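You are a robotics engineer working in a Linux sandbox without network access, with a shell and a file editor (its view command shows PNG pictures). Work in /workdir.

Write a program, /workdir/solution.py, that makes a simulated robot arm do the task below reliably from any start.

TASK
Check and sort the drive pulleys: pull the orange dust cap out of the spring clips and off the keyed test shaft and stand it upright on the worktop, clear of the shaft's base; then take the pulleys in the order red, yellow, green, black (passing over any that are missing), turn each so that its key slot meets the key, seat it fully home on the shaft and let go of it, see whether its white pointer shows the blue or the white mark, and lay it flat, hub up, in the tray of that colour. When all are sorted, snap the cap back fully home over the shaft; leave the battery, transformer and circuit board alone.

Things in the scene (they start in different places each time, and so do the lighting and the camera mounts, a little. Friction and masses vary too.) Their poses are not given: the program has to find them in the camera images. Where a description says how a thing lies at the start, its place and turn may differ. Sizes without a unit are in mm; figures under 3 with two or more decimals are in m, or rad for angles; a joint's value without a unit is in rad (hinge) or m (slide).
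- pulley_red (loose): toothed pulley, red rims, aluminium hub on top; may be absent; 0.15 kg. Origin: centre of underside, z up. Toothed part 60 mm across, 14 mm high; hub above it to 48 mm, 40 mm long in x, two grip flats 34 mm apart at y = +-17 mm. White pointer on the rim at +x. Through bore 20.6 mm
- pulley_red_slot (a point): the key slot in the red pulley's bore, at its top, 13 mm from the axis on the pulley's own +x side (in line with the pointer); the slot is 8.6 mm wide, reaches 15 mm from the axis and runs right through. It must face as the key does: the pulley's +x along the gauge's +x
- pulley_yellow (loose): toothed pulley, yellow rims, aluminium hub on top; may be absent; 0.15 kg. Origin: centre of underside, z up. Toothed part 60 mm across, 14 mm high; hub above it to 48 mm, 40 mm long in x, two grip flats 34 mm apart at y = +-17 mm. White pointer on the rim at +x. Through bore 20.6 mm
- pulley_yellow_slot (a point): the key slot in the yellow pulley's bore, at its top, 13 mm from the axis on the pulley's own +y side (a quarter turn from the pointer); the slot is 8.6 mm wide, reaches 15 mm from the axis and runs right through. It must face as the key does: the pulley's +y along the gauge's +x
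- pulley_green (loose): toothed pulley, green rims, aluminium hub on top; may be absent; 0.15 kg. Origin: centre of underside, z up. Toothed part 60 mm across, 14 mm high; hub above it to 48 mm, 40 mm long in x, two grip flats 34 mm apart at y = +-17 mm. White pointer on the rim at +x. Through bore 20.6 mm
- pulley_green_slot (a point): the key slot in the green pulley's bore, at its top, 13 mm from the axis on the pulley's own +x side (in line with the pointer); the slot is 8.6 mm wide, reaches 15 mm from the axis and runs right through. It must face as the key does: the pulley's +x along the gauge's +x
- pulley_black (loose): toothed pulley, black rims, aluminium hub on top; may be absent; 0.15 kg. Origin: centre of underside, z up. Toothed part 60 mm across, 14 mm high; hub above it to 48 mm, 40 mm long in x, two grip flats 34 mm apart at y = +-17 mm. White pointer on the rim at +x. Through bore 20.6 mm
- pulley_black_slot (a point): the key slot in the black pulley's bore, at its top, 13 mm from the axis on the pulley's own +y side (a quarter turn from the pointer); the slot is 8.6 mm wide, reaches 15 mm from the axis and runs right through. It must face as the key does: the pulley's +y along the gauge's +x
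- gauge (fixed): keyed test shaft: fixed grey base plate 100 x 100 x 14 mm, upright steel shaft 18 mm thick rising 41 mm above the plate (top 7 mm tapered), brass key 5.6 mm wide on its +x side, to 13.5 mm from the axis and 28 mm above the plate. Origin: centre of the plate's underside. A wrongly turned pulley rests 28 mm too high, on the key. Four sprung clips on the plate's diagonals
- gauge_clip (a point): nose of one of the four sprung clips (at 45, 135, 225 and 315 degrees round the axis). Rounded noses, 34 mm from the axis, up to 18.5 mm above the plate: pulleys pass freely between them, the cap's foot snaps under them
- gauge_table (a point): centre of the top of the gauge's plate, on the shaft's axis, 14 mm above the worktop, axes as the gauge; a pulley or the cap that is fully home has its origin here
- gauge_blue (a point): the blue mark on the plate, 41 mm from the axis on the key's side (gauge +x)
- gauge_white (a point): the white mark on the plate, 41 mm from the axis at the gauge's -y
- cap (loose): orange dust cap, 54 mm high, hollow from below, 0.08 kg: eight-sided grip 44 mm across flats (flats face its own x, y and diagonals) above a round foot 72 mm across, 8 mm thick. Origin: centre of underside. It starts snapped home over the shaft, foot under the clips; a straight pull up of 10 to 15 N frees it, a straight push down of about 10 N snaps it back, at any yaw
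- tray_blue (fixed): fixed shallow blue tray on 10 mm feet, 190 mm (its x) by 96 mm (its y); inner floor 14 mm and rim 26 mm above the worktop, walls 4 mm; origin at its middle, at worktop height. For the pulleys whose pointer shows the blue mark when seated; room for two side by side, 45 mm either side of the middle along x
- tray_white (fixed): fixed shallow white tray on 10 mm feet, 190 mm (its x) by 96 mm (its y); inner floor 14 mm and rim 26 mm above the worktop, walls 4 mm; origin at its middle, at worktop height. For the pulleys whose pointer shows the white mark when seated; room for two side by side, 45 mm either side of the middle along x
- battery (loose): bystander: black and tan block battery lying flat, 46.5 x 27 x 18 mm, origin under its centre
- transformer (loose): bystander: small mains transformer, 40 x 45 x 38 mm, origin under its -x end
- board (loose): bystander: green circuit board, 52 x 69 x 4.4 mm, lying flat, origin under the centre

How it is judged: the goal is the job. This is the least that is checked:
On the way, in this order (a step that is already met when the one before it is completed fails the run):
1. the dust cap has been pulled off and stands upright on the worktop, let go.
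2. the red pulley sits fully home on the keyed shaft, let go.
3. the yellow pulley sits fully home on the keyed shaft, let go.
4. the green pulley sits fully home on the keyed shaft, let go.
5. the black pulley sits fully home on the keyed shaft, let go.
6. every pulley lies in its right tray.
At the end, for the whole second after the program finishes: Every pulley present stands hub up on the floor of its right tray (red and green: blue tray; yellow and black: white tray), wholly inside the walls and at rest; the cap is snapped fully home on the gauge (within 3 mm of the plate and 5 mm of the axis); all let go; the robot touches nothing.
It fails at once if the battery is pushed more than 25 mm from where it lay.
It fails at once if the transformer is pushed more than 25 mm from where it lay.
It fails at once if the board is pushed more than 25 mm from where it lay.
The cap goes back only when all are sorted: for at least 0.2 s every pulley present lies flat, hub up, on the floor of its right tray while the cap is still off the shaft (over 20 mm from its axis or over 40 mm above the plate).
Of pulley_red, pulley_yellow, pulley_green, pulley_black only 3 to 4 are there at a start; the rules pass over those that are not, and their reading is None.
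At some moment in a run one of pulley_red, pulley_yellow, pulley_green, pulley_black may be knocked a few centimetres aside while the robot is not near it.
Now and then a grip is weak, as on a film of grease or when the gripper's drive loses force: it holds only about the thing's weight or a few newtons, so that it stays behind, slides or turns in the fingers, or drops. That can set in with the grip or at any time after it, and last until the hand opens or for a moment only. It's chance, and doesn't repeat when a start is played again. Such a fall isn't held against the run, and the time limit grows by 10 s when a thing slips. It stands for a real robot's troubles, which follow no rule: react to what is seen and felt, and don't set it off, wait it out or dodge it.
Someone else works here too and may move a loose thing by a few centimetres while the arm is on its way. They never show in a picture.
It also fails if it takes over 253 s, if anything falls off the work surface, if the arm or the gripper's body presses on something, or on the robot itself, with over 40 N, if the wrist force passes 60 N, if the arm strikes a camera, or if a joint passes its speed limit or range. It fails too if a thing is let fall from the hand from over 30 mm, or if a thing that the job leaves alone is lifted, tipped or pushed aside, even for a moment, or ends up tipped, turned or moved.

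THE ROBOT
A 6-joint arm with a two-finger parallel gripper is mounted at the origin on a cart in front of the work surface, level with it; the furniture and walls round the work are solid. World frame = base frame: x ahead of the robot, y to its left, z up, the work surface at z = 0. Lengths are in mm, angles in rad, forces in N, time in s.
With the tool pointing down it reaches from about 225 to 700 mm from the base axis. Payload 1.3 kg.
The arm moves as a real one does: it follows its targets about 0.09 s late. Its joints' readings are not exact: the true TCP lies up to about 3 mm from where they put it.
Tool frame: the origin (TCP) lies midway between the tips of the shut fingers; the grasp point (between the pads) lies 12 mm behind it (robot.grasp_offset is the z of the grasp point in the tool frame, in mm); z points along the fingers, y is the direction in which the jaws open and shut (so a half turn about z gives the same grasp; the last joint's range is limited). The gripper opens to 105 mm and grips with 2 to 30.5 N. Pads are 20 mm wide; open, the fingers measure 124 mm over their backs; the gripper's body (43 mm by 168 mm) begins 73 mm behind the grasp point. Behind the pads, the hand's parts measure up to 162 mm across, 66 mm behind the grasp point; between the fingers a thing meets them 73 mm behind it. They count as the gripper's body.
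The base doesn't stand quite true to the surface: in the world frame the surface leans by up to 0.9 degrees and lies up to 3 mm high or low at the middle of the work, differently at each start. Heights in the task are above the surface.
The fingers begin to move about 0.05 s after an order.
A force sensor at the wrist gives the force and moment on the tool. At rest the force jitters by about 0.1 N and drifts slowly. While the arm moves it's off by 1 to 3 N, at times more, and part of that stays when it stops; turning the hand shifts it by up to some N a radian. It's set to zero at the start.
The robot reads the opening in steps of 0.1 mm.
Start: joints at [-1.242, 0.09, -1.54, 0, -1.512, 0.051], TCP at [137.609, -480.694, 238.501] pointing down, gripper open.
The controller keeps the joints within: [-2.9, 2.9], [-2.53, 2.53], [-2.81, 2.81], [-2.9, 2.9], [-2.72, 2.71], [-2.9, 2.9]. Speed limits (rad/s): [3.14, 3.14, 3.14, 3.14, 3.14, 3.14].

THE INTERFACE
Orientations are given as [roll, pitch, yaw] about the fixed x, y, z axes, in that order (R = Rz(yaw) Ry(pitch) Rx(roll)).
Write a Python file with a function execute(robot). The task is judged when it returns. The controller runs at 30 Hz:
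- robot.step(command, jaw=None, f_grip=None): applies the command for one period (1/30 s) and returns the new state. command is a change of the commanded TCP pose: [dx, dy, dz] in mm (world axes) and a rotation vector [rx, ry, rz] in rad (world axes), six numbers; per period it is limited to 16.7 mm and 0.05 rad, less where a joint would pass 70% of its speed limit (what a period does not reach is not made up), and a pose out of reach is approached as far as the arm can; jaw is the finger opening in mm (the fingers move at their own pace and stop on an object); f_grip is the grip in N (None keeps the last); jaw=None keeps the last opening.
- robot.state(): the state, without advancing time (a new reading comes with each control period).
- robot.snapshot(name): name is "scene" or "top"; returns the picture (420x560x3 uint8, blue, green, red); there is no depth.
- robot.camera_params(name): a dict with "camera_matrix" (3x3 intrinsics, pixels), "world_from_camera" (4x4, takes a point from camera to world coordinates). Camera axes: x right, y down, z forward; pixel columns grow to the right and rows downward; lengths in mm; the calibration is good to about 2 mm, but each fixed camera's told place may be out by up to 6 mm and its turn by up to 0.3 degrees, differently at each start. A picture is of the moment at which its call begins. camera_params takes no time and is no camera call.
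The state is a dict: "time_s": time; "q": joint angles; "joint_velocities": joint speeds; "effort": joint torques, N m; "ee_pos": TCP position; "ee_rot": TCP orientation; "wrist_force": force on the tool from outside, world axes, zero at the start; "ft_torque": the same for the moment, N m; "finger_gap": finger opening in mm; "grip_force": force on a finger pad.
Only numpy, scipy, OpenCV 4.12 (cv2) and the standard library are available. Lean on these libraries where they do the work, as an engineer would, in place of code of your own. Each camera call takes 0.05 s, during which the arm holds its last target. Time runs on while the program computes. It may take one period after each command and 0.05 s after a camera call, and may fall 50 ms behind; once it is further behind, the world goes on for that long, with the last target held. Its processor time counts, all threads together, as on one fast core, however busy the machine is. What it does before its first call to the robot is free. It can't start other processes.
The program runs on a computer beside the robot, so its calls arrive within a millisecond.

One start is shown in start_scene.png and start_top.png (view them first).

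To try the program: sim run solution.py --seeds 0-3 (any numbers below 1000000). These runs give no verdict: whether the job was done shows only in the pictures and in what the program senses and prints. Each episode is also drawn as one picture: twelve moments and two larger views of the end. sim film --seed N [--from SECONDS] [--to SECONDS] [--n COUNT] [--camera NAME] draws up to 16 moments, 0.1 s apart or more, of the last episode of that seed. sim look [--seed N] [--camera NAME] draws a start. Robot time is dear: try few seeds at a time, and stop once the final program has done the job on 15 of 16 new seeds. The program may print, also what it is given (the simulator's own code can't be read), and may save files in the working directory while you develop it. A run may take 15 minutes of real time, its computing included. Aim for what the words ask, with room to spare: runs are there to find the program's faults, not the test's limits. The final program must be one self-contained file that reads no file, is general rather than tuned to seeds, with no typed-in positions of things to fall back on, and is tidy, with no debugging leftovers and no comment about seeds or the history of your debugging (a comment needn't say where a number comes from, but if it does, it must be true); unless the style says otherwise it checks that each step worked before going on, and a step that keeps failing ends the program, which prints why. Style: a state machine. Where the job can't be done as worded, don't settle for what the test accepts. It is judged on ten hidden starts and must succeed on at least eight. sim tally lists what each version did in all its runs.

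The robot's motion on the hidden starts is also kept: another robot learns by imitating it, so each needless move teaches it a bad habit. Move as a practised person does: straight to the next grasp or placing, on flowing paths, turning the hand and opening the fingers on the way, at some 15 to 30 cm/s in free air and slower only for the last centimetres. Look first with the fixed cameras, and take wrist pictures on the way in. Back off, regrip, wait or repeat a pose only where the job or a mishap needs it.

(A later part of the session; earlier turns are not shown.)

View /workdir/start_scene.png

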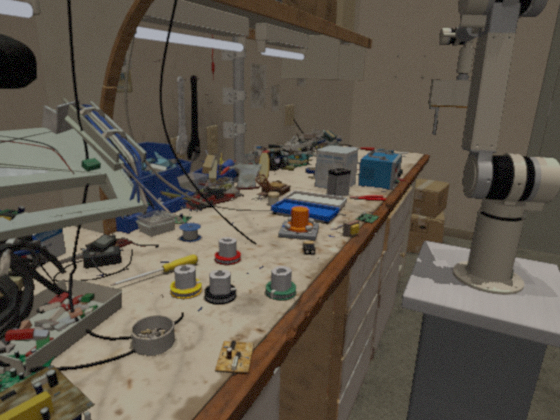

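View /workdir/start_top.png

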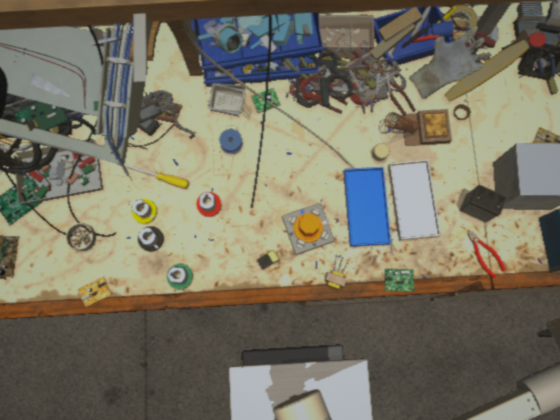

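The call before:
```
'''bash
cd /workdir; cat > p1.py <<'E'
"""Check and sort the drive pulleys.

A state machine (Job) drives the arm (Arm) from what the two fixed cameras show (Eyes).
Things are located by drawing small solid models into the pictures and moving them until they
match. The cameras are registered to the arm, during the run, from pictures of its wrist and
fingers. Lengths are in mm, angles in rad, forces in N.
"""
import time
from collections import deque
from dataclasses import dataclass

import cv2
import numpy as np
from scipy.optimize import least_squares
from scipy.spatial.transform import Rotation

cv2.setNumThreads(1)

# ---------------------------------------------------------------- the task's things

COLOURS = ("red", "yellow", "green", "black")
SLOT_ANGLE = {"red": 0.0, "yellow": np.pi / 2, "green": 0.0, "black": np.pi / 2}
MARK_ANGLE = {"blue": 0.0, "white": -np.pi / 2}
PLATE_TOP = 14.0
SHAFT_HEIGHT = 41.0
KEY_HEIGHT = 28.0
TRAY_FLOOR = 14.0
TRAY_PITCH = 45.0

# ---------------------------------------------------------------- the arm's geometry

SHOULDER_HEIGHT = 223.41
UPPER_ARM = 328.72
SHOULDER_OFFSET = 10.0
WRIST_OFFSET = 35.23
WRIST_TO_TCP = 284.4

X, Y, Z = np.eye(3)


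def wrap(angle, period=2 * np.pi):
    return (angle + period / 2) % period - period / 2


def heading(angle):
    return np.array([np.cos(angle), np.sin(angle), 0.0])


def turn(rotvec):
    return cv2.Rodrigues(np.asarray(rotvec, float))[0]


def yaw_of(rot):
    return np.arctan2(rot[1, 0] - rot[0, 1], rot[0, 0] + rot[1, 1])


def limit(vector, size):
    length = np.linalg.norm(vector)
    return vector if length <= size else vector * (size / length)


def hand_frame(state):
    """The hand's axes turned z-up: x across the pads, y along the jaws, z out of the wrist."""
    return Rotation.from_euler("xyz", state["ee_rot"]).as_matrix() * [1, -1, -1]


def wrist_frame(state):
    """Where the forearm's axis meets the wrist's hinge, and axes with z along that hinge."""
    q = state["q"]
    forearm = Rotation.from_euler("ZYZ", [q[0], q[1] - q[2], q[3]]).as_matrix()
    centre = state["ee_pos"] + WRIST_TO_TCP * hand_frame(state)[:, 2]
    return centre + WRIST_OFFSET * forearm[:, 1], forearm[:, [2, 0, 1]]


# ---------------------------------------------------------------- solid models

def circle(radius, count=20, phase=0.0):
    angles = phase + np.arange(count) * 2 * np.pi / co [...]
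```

View /workdir/pics/a.png

```text
0 cap [array([515. , -42.5])] 0.145
  gauge [513.53 -42.19   0.  ] [-22.35 -21.77] 0.08 0.18 [3.84 0.12] 0.179
   red [362.11 280.33   0.  ] [-84.66 -86.  ] mis 0.09 0.08 [ 5.6  -2.22] flip 47 45 [ 17.  27. 161.] 0.330
   red [ 350.97 -475.85    0.  ] [-146.49 -134.87] mis 0.58 0.17 [-1.81  0.84] flip 14 4 [ 46.  60. 148.] 0.472
   red [ 377.91 -463.56    0.  ] [-156.4  -153.04] mis 0.59 0.16 [2.83 0.76] flip 18 1 [ 60.  74. 155.] 0.613
   yellow [423.76 386.84   0.  ] [54.26 54.14] mis 0.12 0.08 [ 6.49 -3.12] flip 71 62 [ -5. 167. 229.] 0.395
   yellow [596.21 270.77   0.  ] [-95.69 -64.45] mis 0.46 0.51 [-3.22  1.44] flip 12 5 [132. 160. 175.] 0.577
   yellow [395.28 376.96   0.  ] [-11.64  10.37] mis 0.63 0.62 [0.7 2.9] flip 6 18 [123. 149. 164.] 0.767
   green [401.11 183.46   0.  ] [104.61 106.38] mis 0.07 0.62 [-1.28  0.43] flip 126 -2 [66. 95. 52.] 0.348
   green [ 329.78 -248.48    0.  ] [-172.48 -173.22] mis 0.67 0.50 [-1.66 -1.1 ] flip 2 -12 [ 73. 100.  72.] 0.521
   green [ 291.72 -233.54    0.  ] [78.69 52.78] mis 0.61 0.41 [1.31 1.06] flip 6 -3 [64. 84. 86.] 0.733
   black [670.8  241.24   0.  ] [-74.83 -70.2 ] mis 0.03 0.09 [ 4.7 -1.1] flip 114 27 [31. 33. 35.] 0.357
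   black [ 495.99 -496.45    0.  ] [-26.53 -34.33] mis 0.28 0.21 [-2.65 -0.76] flip 6 -0 [30. 32. 35.] 0.492
   black [640.74 221.88   0.  ] [ 6.37 -3.25] mis 0.37 0.42 [1.87 3.7 ] flip 6 17 [126. 150. 165.] 0.642
   blue 0.81 [ 481.25 -308.75] [ 482.59 -308.63    0.  ] [ 0.  -0.8] 0.04 1.631
   white 0.69 [ 501.25 -183.75] [ 500.49 -185.97    0.  ] [ 0.   -1.56] 0.39 1.705
1 cap [array([440., -15.])] 0.151
  gauge [439.67 -14.99   0.  ] [16.22 15.95] 0.09 0.28 [-1.8   0.55] 0.252
   red [413.91 109.51   0.  ] [-68.53 -68.17] mis 0.12 0.12 [-1.61  0.17] flip 95 22 [ 18.  28. 134.] 0.297
   red [ 345.87 -467.98    0.  ] [-148.27 -124.78] mis 0.59 0.20 [-1.65  0.12] flip 3 3 [ 42.  56. 147.] 0.447
   red [ 372.56 -454.49    0.  ] [-177.21 -179.13] mis 0.61 0.15 [1.03 0.07] flip 27 -0 [ 58.  73. 148.] 0.599
   yellow [429.95 213.18   0.  ] [-165.02 -160.99] mis 0.17 0.10 [-1.31  0.13] flip 76 37 [ -2. 163. 208.] 0.254
   yellow [585.2  275.76   0.  ] [-106.18 -117.6 ] mis 0.41 0.60 [-2.26 -0.74] flip 15 -5 [130. 158. 173.] 0.415
   yellow [409.55 189.89   0.  ] [-117.76 -100.34] mis 0.63 0.70 [ 2.11 -2.35] flip 30 -6 [121. 154. 170.] 0.582
   green [556.91 391.56   0.  ] [63.93 63.63] mis 0.07 0.11 [-0.57  0.04] flip 63 60 [67. 98. 52.] 0.320
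   green [ 324.07 -241.47    0.  ] [139.72 138.68] mis 0.60 0.37 [ 0.43 -0.28] flip 4 -3 [ 76. 104.  77.] 0.472
   green [764.84  41.08   0.  ] [-59.71 -48.01] mis 0.41 0.48 [0.89 0.53] flip 8 9 [116. 141. 145.] 0.622
   black [594.92 147.33   0.  ] [-91.27 -76.6 ] mis 0.06 0.06 [-1.12  0.7 ] flip 96 17 [29. 31. 33.] 0.364
   black [ 489.68 -487.28    0.  ] [ 1.53 21.5 ] mis 0.31 0.21 [ 0.33 -1.8 ] flip 10 -0 [30. 32. 34.] 0.511
   black [ 537.11 -529.47    0.  ] [167.84 152.7 ] mis 0.24 0.18 [ 0.84 -1.2 ] flip 2 2 [62. 66. 68.] 0.634
   blue 0.82 [ 481.25 -173.75] [ 480.51 -174.57    0.  ] [0.   2.05] 0.08 1.652
   white 0.78 [ 466.25 -293.75] [ 470.41 -297.18    0.  ] [ 0.   -0.33] 0.32 1.686
2 cap [array([485., -30.])] 0.136
  gauge [486.28 -30.48   0.  ] [3.8  3.48] 0.04 0.18 [-1.54  0.97] 0.208
   red [385.71 173.71   0.  ] [81.45 80.49] mis 0.07 0.06 [-2.46  2.06] flip 83 36 [ 16.  27. 174.] 0.356
   red [ 350.21 -480.3     0.  ] [-148.06 -103.44] mis 0.59 0.19 [-1.85  0.63] flip 11 -1 [ 48.  61. 151.] 0.529
   red [ 378.41 -468.19    0.  ] [-165.14 -150.09] mis 0.61 0.12 [1.05 0.38] flip 33 4 [ 64.  79. 159.] 0.692
   yellow [546.51 346.58   0.  ] [1.97 1.92] mis 0.05 0.06 [-2.92  1.17] flip 87 49 [ -1. 151. 218.] 0.300
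   yellow [589.94 267.13   0.  ] [-95.13 -90.11] mis 0.44 0.72 [-3.34 -1.94] flip 14 -4 [133. 160. 176.] 0.475
   yellow [521.42 321.87   0.  ] [30.89 20.17] mis 0.52 0.60 [1.76 1.99] flip 5 -3 [123. 153. 170.] 0.624
   green [480.67 268.04   0.  ] [-135.23 -133.4 ] mis 0.11 0.10 [-2.67  1.56] flip 23 59 [ 78. 112.  60.] 0.290
   green [ 332.29 -256.97    0.  ] [-153.37 -168.03] mis 0.60 0.34 [-0.06 -0.08] flip 1 -12 [ 77. 107.  77.] 0.435
   green [ 290.83 -241.39    0.  ] [81.74 76.07] mis 0.52 0.43 [1.15 2.83] flip 3 1 [64. 85. 87.] 0.574
   black [424.54 373.62   0.  ] [-150.19 -151.98] mis 0.06 0.04 [-3.26  2.4 ] flip 98 123 [47. 49. 53.] 0.376
   black [ 494.64 -500.78    0.  ] [13.19 16.63] mis 0.30 0.17 [0.12 1.72] flip 7 -0 [32. 34. 37.] 0.511
   black [ 541.37 -542.72    0.  ] [-159.55  171.57] mis 0.27 0.25 [ 1.26 -1.54] flip 2 5 [64. 69. 73.] 0.681
   blue 0.82 [ 476.25 -188.75] [ 475.84 -188.67    0.  ] [ 0.   -2.41] 0.08 1.717
   white 0.76 [ 506.25 -308.75] [ 504.96 -310.51    0.  ] [0.  0.6] 0.07 1.708
3 cap [array([455., -10.])] 0.123
  gauge [455.39 -10.59   0.  ] [-19.04 -17.99] 0.21 0.18 [2.   4.24] 0.284
   red [673.09 221.19   0.  ] [165.15 154.8 ] mis 0.12 0.26 [2.45 2.9 ] flip 84 2 [ 12.  22. 138.] 0.279
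   red [ 352.32 -474.2     0.  ] [-147.75 -171.44] mis 0.56 0.22 [ 1.38 -1.8 ] flip 11 8 [ 43.  58. 147.] 0.397
   red [ 377.72 -461.63    0.  ] [-146.02 -167.98] mis 0.59 0.24 [-1.2  -1.82] flip 19 2 [ 58.  72. 156.] 0.526
   yellow [412.76 354.12   0.  ] [-107.32  -89.01] mis 0.14 0.36 [ 3.61 -0.86] flip 70 -12 [ -5. 134. 197.] 0.361
   yellow [596.54 275.11   0.  ] [ -91.29 -113.3 ] mis 0.48 0.61 [-0.12 -2.48] flip 14 -8 [134. 161. 177.] 0.543
   yellow [391.72 329.47   0.  ] [-50.4  -57.78] mis 0.60 0.58 [-1.05  3.35] flip 30 3 [114. 140. 156.] 0.738
   green [528.34 284.93   0.  ] [-30.83 -45.44] mis 0.08 0.13 [3.11 3.23] flip 102 20 [50. 73. 38.] 0.392
   green [ 335.29 -237.58    0.  ] [-168.9  -171.87] mis 0.70 0.35 [-4.16  0.82] flip 3 -2 [72. 99. 69.] 0.573
   green [ 312.51 -268.48    0.  ] [ -99.36 -101.6 ] mis 0.51 0.37 [ 1.35 -1.03] flip 6 5 [57. 79. 81.] 0.724
   black [427.51 149.46   0.  ] [138.16 115.42] mis 0.07 0.20 [2.61 3.7 ] flip 133 -4 [31. 34. 36.] 0.371
   black [528.4  284.87   0.  ] [-30.77 -48.36] mis 0.12 0.14 [3.19 3.22] flip 36 15 [50. 74. 39.] 0.557
   black [ 498.88 -493.64    0.  ] [ 8.4  26.24] mis 0.32 0.24 [-2.98 -1.14] flip 9 -1 [30. 32. 35.] 0.718
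   blue 0.77 [ 506.25 -303.75] [ 508.64 -305.56    0.  ] [0.   2.13] 0.15 1.804
   white 0.73 [ 481.25 -198.75] [ 483.93 -199.93    0.  ] [ 0.   -0.65] 0.17 1.812
4 cap [array([567.5, -47.5]), array([ 297.5, -200. ])] 0.148
  gauge [567.1 -48.2   0. ] [-19.64 -19.41] 0.06 0.16 [-2.27 -1.97] 0.195
   red [495.36 233.92   0.  ] [93.68 94.75] mis 0.06 0.21 [-2.02 -2.1 ] flip 110 35 [ 13.  25. 182.] 0.347
   red [ 341.49 -474.47    0.  ] [-147.09 -153.14] mis 0.58 0.37 [-0.59 -0.43] flip 10 6 [ 42.  57. 149.] 0.509
   red [ 370.77 -461.85    0.  ] [-165.9  -165.81] mis 0.59 0.39 [ 1.13 -0.12] flip 29 4 [ 61.  76. 157.] 0.667
   yellow [442.24 133.     0.  ] [96.35 98.4 ] mis 0.10 0.07 [-1.89 -2.68] flip 57 23 [  2. 155. 177.] 0.347
   yellow [584.68 269.95   0.  ] [-97.17 -77.14] mis 0.41 0.50 [-1.02  2.24] flip 17 3 [134. 160. 176.] 0.535
   yellow [416.94 131.59   0.  ] [  9.52 -14.03] mis 0.62 0.59 [2.12 3.06] flip 1 -1 [114. 149. 173.] 0.731
   green [430.68 334.41   0.  ] [-43.84 -46.14] mis 0.06 0.06 [-1.71 -2.8 ] flip 113 54 [ 71. 104.  60.] 0.337
   green [ 320.63 -265.67    0.  ] [140.46 138.95] mis 0.54 0.34 [-0.73 -2.09] flip 4 -2 [ 73. 101.  81.] 0.509
   green [763.86  35.11   0.  ] [-56.73 -55.93] mis 0.41 0.29 [2.94 1.17] flip 4 10 [113. 138. 144.] 0.694
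   black [ 536.65 -536.52    0.  ] [-170.89 -175.93] mis 0.25 0.50 [1.66 1.24] flip 1 -0 [44. 48. 54.] 0.408
   black [ 503.8  -533.29    0.  ] [-166.01 -163.96] mis 0.34 0.18 [0.95 2.12] flip 0 -0 [42. 45. 51.] 0.573
   black [ 485.57 -495.01    0.  ] [-28.43 -32.54] mis 0.32 0.16 [-0.91 -1.17] flip 1 0 [27. 29. 34.] 0.695
   blue 0.85 [ 481.25 -188.75] [ 482.93 -189.31    0.  ] [0.   0.74] 0.05 1.751
   white 0.79 [ 506.25 -303.75] [ 509.76 -309.4     0.  ] [0.   2.28] 0.09 1.723
5 cap [array([497.5, -30. ])] 0.148
  gauge [496.9  -30.54   0.  ] [-10.55 -10.4 ] 0.08 0.24 [-2.89 -0.45] 0.200
   red [483.88 277.45   0.  ] [75.59 77.88] mis 0.06 0.44 [-2.85 -1.64] flip 93 47 [  6.  17. 161.] 0.345
   red [ 346.09 -471.97    0.  ] [-147.59 -124.26] mis 0.59 0.20 [-1.63  0.32] flip 10 1 [ 43.  58. 151.] 0.482
   red [ 372.98 -459.68    0.  ] [-156.81 -172.61] mis 0.60 0.15 [-0.85 -0.18] flip 23 2 [ 56.  70. 155.] 0.601
   yellow [441.13 359.77   0.  ] [28.26 26.83] mis 0.06 0.09 [-2.74 -2.42] flip 87 91 [ -3. 165. 179.] 0.338
   yellow [588.75 266.96   0.  ] [-102.67  -48.27] mis 0.37 0.64 [-2.07 -0.43] flip 15 -1 [133. 159. 176.] 0.536
   yellow [416.99 336.56   0.  ] [-121.47 -129.86] mis 0.61 0.57 [2.04 2.8 ] flip 1 -1 [106. 136. 163.] 0.739
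   green [507.78 182.01   0.  ] [-42.67 -34.96] mis 0.09 0.30 [-2.92 -1.11] flip 97 37 [ 75. 110.  61.] 0.287
   green [ 329.01 -256.8     0.  ] [122.89 126.96] mis 0.57 0.35 [0.33 0.11] flip 1 -2 [ 75. 105.  85.] 0.415
   green [763.31  38.6    0.  ] [150.63 137.47] mis 0.41 0.21 [2.56 2.16] flip 13 -2 [126. 152. 166.] 0.535
   black [444.51  85.8    0.  ] [94.67 95.05] mis 0.06 0.10 [-3.12 -0.69] flip 54 40 [40. 42. 50.] 0.282
   black [ 539.35 -533.      0.  ] [-179.45  161.26] mis 0.24 0.27 [ 0.72 -1.51] flip 2 5 [38. 41. 48.] 0.411
   black [ 506.29 -529.14    0.  ] [ 4.18 19.33] mis 0.25 0.21 [0.64 0.39] flip 1 -0 [38. 41. 47.] 0.504
   blue 0.79 [ 511.25 -188.75] [ 509.97 -192.61    0.  ] [ 0.   -3.02] 0.09 1.750
   white 0.79 [ 491.25 -308.75] [ 493.93 -310.82    0.  ] [ 0.   -1.23] 0.09 1.535
6 cap [array([532.5,  -7.5])] 0.141
  gauge [534.03  -8.12   0.  ] [-5.85 -4.94] 0.08 0.18 [-1.72 -1.32] 0.200
   red [332.44 367.     0.  ] [-20.34 -13.74] mis 0.05 0.05 [-2.5  -3.93] flip 98 78 [ 17.  28. 161.] 0.354
   red [ 351.72 -481.28    0.  ] [-147.44 -140.91] mis 0.56 0.17 [-0.62 -1.76] flip 2 3 [ 49.  64. 150.] 0.473
   red [ 378.14 -468.06    0.  ] [-153.43 -142.99] mis 0.58 0.15 [-0.74 -1.96] flip 8 0 [ 61.  76. 154.] 0.611
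   yellow [546.01  -8.12   0.  ] [-101.9   -98.91] mis 0.40 0.60 [ 1.93 -0.06] flip 1 -1 [ 40. 101. 154.] 0.305
   yellow [591.81 272.71   0.  ] [-77.34 -53.33] mis 0.51 0.34 [0.73 1.22] flip 8 -5 [115. 139. 150.] 0.450
   yellow [540.43 -16.37   0.  ] [102.57  85.15] mis 0.43 0.55 [-0.18  0.64] flip 1 -0 [ 45. 111. 164.] 0.553
   green [561.62 297.79   0.  ] [-7.6  -1.44] mis 0.10 0.07 [-2.24 -2.14] flip 61 36 [ 79. 108.  70.] 0.273
   green [ 333.86 -256.19    0.  ] [-166.86 -166.89] mis 0.56 0.31 [ 0.03 -0.02] flip 2 -1 [ 78. 106.  80.] 0.327
   green [584.73 253.71   0.  ] [101.07 119.04] mis 0.42 0.48 [-4.44 -0.42] flip 14 -8 [136. 161. 173.] 0.415
   black [510.   211.28   0.  ] [163.23 163.9 ] mis 0.04 0.06 [-2.03 -1.97] flip 61 33 [53. 61. 67.] 0.332
   black [561.75 297.83   0.  ] [-6.51  4.25] mis 0.15 0.09 [-2.2  -2.11] flip 32 5 [ 80. 109.  71.] 0.500
   black [ 544.78 -540.16    0.  ] [-162.33  177.32] mis 0.27 0.25 [1.97 0.9 ] flip 0 0 [55. 60. 66.] 0.626
   blue 0.85 [ 481.25 -188.75] [ 483.09 -190.75    0.  ] [ 0.   -0.67] 0.05 1.718
   white 0.78 [ 491.25 -303.75] [ 495.63 -309.39    0.  ] [0.   0.45] 0.08 1.617
7 cap [array([482.5,  -2.5])] 0.133
  gauge [483.6   -1.53   0.  ] [-12.31 -13.48] 0.06 0.12 [2.5  1.43] 0.177
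   red [571.26 176.27   0.  ] [12.12  9.46] mis 0.05 0.41 [2.43 0.36] flip 88 7 [  7.  17. 179.] 0.292
   red [ 353.57 -472.4     0.  ] [-147.97 -137.91] mis 0.61 0.16 [-1.06  2.24] flip 8 4 [ 42.  55. 148.] 0.432
   red [ 380.87 -461.2     0.  ] [-164.44 -174.69] mis 0.59 0.19 [1.94 2.06] flip 32 6 [ 57.  70. 153.] 0.570
   yellow [503.7  243.88   0.  ] [111.85 114.77] mis 0.07 0.07 [2.49 0.25] flip 36 39 [ -2. 152. 187.] 0.278
   yellow [492.7  -0.6   0. ] [-82.38 -88.86] mis 0.43 0.38 [ 2.84 -0.8 ] flip 6 3 [  5.  95. 161.] 0.412
   yellow [593.31 271.9    0.  ] [-105.56  -99.06] mis 0.43 0.51 [-0.29 -2.41] flip 16 -9 [131. 159. 174.] 0.532
   green [375.35 353.72   0.  ] [63.8  59.96] mis 0.05 0.04 [ 2.66 -0.09] flip 96 93 [64. 92. 46.] 0.191
   green [ 333.16 -247.48    0.  ] [143.16 174.23] mis 0.55 0.43 [-1.36  0.4 ] flip 7 15 [ 72. 101.  73.] 0.278
   green [ 293.35 -238.04    0.  ] [78.49 75.54] mis 0.54 0.36 [-1.96 -0.41] flip 6 -0 [60. 77. 76.] 0.358
   black [550.55 391.72   0.  ] [162.69 161.19] mis 0.03 0.07 [ 3.08 -1.21] flip 74 69 [31. 32. 34.] 0.219
   black [ 261.8  -615.97    0.  ] [165.16 144.71] mis 0.48 0.48 [ 0.29 -1.87] flip 0 -2 [56. 66. 74.] 0.288
   black [ 514.87 -532.52    0.  ] [  1.56 -26.94] mis 0.26 0.38 [-2.87 -0.61] flip 0 -1 [42. 45. 48.] 0.357
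   blue 0.81 [ 476.25 -313.75] [ 477.15 -314.7     0.  ] [ 0.   -1.43] 0.06 1.374
   white 0.80 [ 501.25 -183.75] [ 505.93 -186.29    0.  ] [ 0.   -1.66] 0.08 1.194
8 cap [array([477.5,   2.5])] 0.106
  gauge [476.5    3.53   0.  ] [-18.77 -19.32] 0.07 0.17 [-1.81 -1.2 ] 0.178
   red [361.39 302.15   0.  ] [-169.06 -165.88] mis 0.09 0.06 [-2.28 -1.02] flip 97 77 [ 12.  25. 176.] 0.297
   red [ 346.01 -479.74    0.  ] [-144.98 -155.24] mis 0.55 0.18 [ 1.55 -1.58] flip 5 5 [ 38.  56. 148.] 0.439
   red [ 372.61 -465.97    0.  ] [-146.31 -149.31] mis 0.59 0.35 [ 0.19 -0.  ] flip 16 -3 [ 55.  70. 155.] 0.560
   yellow [477.19 206.72   0.  ] [19.05 17.78] mis 0.08 0.06 [-1.92 -1.03] flip 80 45 [ -2. 164. 177.] 0.304
   yellow [490.71   2.78   0.  ] [66.  65.8] mis 0.49 0.57 [1.9  0.58] flip 8 2 [  8. 101. 167.] 0.439
   yellow [588.61 266.8    0.  ] [-95.51 -59.04] mis 0.40 0.54 [-0.98  2.71] flip 26 2 [133. 159. 176.] 0.593
   green [496.33 305.75   0.  ] [-74.43 -66.65] mis 0.05 0.03 [-2.21 -0.85] flip 94 35 [67. 97. 57.] 0.207
   green [ 326.37 -273.37    0.  ] [-150.99 -169.2 ] mis 0.61 0.36 [ 1.15 -0.74] flip 0 0 [ 76. 104.  85.] 0.301
   green [762.2   44.38   0.  ] [-54.87 -64.16] mis 0.37 0.39 [-1.29  3.04] flip 1 6 [128. 153. 174.] 0.383
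   black [383.41 200.01   0.  ] [16.2  15.75] mis 0.05 0.29 [-1.84 -0.91] flip 107 65 [41. 42. 50.] 0.202
   black [ 510.15 -537.7     0.  ] [ 10.87 -13.07] mis 0.28 0.22 [ 2.06 -0.86] flip 1 -1 [45. 48. 56.] 0.294
   black [ 261.24 -602.83    0.  ] [21.25 35.58] mis 0.51 0.52 [-0.58 -0.17] flip 0 -4 [55. 60. 71.] 0.402
   blue 0.82 [ 486.25 -188.75] [ 487.31 -191.95    0.  ] [0.   2.73] 0.04 1.305
   white 0.81 [ 501.25 -313.75] [ 501.74 -318.58    0.  ] [ 0.   -1.95] 0.06 1.484
9 cap [array([450. ,   2.5])] 0.093
  gauge [450.9   1.6   0. ] [-16.27 -16.76] 0.06 0.24 [ 0.71 -0.41] 0.109
   red [491.51 257.95   0.  ] [-29.11 -39.09] mis 0.05 0.09 [ 1.03 -1.6 ] flip 106 25 [ 39.  51. 154.] 0.188
   red [ 348.76 -472.5     0.  ] [-148.   -129.49] mis 0.59 0.17 [-2.95 -0.31] flip 5 3 [ 46.  60. 154.] 0.264
   red [ 375.29 -460.1     0.  ] [-157.45 -139.14] mis 0.57 0.16 [ 1.2  -0.41] flip 24 2 [ 57.  70. 156.] 0.339
   yellow [388.66 250.2    0.  ] [-112.79 -113.3 ] mis 0.06 0.13 [ 1.03 -1.89] flip 46 24 [  1. 172. 216.] 0.194
   yellow [358.82 233.22   0.  ] [-1.49 -0.  ] mis 0.61 0.54 [ 3.52 -0.35] flip 16 -4 [124. 155. 172.] 0.295
   yellow [591.57 270.61   0.  ] [-106.92  -84.06] mis 0.36 0.51 [-2.14 -2.36] flip 12 10 [131. 159. 175.] 0.386
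   green [427.08 131.28   0.  ] [146.4  146.43] mis 0.07 0.36 [ 0.98 -1.13] flip 70 24 [ 75. 103.  70.] 0.167
   green [ 328.13 -255.21    0.  ] [137.25 152.99] mis 0.54 0.33 [ 2.33 -0.24] flip 6 -6 [ 78. 106.  83.] 0.242
   green [ 293.8  -241.57    0.  ] [-102.24 -129.61] mis 0.62 0.42 [1.15 0.54] flip 1 3 [64. 84. 90.] 0.314
   black [565.08 189.91   0.  ] [-29.57 -37.39] mis 0.05 0.46 [ 0.7 -0.8] flip 101 -9 [47. 53. 59.] 0.202
   black [ 492.74 -490.52    0.  ] [-21.53 -29.37] mis 0.31 0.30 [2.31 1.85] flip 1 -0 [32. 33. 36.] 0.312
   black [ 516.17 -449.13    0.  ] [41.46 35.71] mis 0.41 0.12 [0.49 3.21] flip 17 -1 [58. 66. 71.] 0.435
   blue 0.82 [ 511.25 -303.75] [ 512.09 -306.52    0.  ] [ 0.   -1.41] 0.10 1.457
   white 0.76 [ 491.25 -178.75] [ 489.56 -181.4     0.  ] [ 0.   -2.04] 0.07 1.116
10 cap [array([512.5,  -7.5])] 0.089
  gauge [512.16  -8.51   0.  ] [12.84 12.01] 0.13 0.26 [3.53 1.64] 0.132
   red [466.83 331.99   0.  ] [169.18 164.11] mis 0.08 0.09 [5.27 2.76] flip 68 20 [ 13.  22. 157.] 0.230
   red [ 356.8  -474.53    0.  ] [-147.73 -133.23] mis 0.60 0.14 [-1.54  0.05] flip 2 4 [ 41.  54. 148.] 0.313
   red [ 383.17 -462.21    0.  ] [-177.06  162.34] mis 0.61 0.16 [2.08 0.05] flip 29 7 [ 58.  72. 152.] 0.391
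   yellow [602.42 142.04   0.  ] [-60.37 -65.24] mis 0.09 0.18 [3.41 2.18] flip 108 23 [  3. 146. 170.] 0.194
   yellow [527.64 -11.68   0.  ] [-116.44 -152.85] mis 0.41 0.33 [5.63 0.25] flip 4 4 [ 27. 118. 170.] 0.277
   yellow [596.   271.18   0.  ] [-107.88  -93.8 ] mis 0.42 0.38 [-0.91 -1.05] flip 16 -3 [130. 159. 174.] 0.365
   green [422.15 117.61   0.  ] [-91.72 -83.58] mis 0.09 0.09 [4.58 1.75] flip 104 28 [ 72. 100.  55.] 0.205
   green [ 339.45 -245.46    0.  ] [135.05 139.59] mis 0.55 0.47 [-3.07 -1.28] flip 3 -2 [ 74. 103.  77.] 0.281
   green [403.01  98.12   0.  ] [106.44 124.8 ] mis 0.54 0.17 [-6.22  3.44] flip 36 -16 [111. 135. 147.] 0.363
   black [371.81 306.25   0.  ] [48.91 26.46] mis 0.04 0.27 [5.34 1.86] flip 115 39 [35. 36. 39.] 0.330
   black [ 550.8  -536.46    0.  ] [-170.   -134.43] mis 0.26 0.16 [-5.48 -0.84] flip 2 -0 [49. 52. 55.] 0.465
   black [574.03 131.     0.  ] [-20.93  -8.77] mis 0.47 0.58 [-3.03  1.35] flip 3 -10 [124. 152. 168.] 0.603
   blue 0.84 [ 521.25 -188.75] [ 522.22 -191.05    0.  ] [0.   0.54] 0.07 1.565
   white 0.77 [ 501.25 -303.75] [ 502.47 -306.36    0.  ] [ 0.   -2.57] 0.06 1.708
11 cap [array([427.5,  12.5])] 0.145
  gauge [427.56  11.44   0.  ] [-9.03 -8.99] 0.18 0.20 [-2.38  1.2 ] 0.234
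   red [ 340.68 -476.75    0.  ] [-147.9  -160.06] mis 0.56 0.14 [-1.45 -1.1 ] flip 6 2 [ 41.  55. 144.] 0.355
   red [ 367.29 -463.58    0.  ] [-150.8  -148.19] mis 0.58 0.12 [ 0.22 -1.19] flip 23 -4 [ 57.  71. 156.] 0.508
   red [ 327.08 -443.2     0.  ] [79.12 77.83] mis 0.59 0.26 [ 1.59 -2.25] flip 8 -4 [ 51.  80. 120.] 0.679
   yellow [485.3 146.8   0. ] [-178.49  172.67] mis 0.13 0.21 [-2.57  1.07] flip 67 -1 [ -0. 138. 192.] 0.324
   yellow [579.39 269.49   0.  ] [-122.68 -139.51] mis 0.46 0.57 [ 1.66 -0.26] flip 15 9 [126. 157. 172.] 0.542
   yellow [458.36 156.61   0.  ] [123.23 149.61] mis 0.63 0.60 [0.5  1.83] flip 2 8 [120. 150. 167.] 0.705
   green [329.82 318.16   0.  ] [150.84 155.  ] mis 0.06 0.10 [-3.52  1.91] flip 118 22 [56. 79. 44.] 0.344
   green [ 317.36 -252.61    0.  ] [-177.2   175.33] mis 0.60 0.34 [ 0.38 -0.99] flip 3 -12 [71. 98. 70.] 0.499
   green [763.8   33.59   0.  ] [24.57 20.67] mis 0.36 0.52 [-2.86  0.82] flip 9 9 [101. 127. 123.] 0.649
   black [480.02 279.01   0.  ] [58.22 70.29] mis 0.04 0.13 [-2.84  1.35] flip 101 13 [25. 26. 27.] 0.359
   black [ 488.38 -493.79    0.  ] [55.05 57.07] mis 0.25 0.31 [1.3  1.14] flip 2 -1 [27. 29. 32.] 0.530
   black [400.11  -9.07   0.  ] [82.12 91.35] mis 0.60 0.51 [-0.61  1.24] flip 8 -5 [60. 80. 99.] 0.684
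   blue 0.73 [ 501.25 -318.75] [ 499.12 -318.98    0.  ] [ 0.   -1.08] 0.09 1.732
   white 0.64 [ 506.25 -193.75] [ 507.92 -190.56    0.  ] [0.  0.3] 0.30 1.738
```

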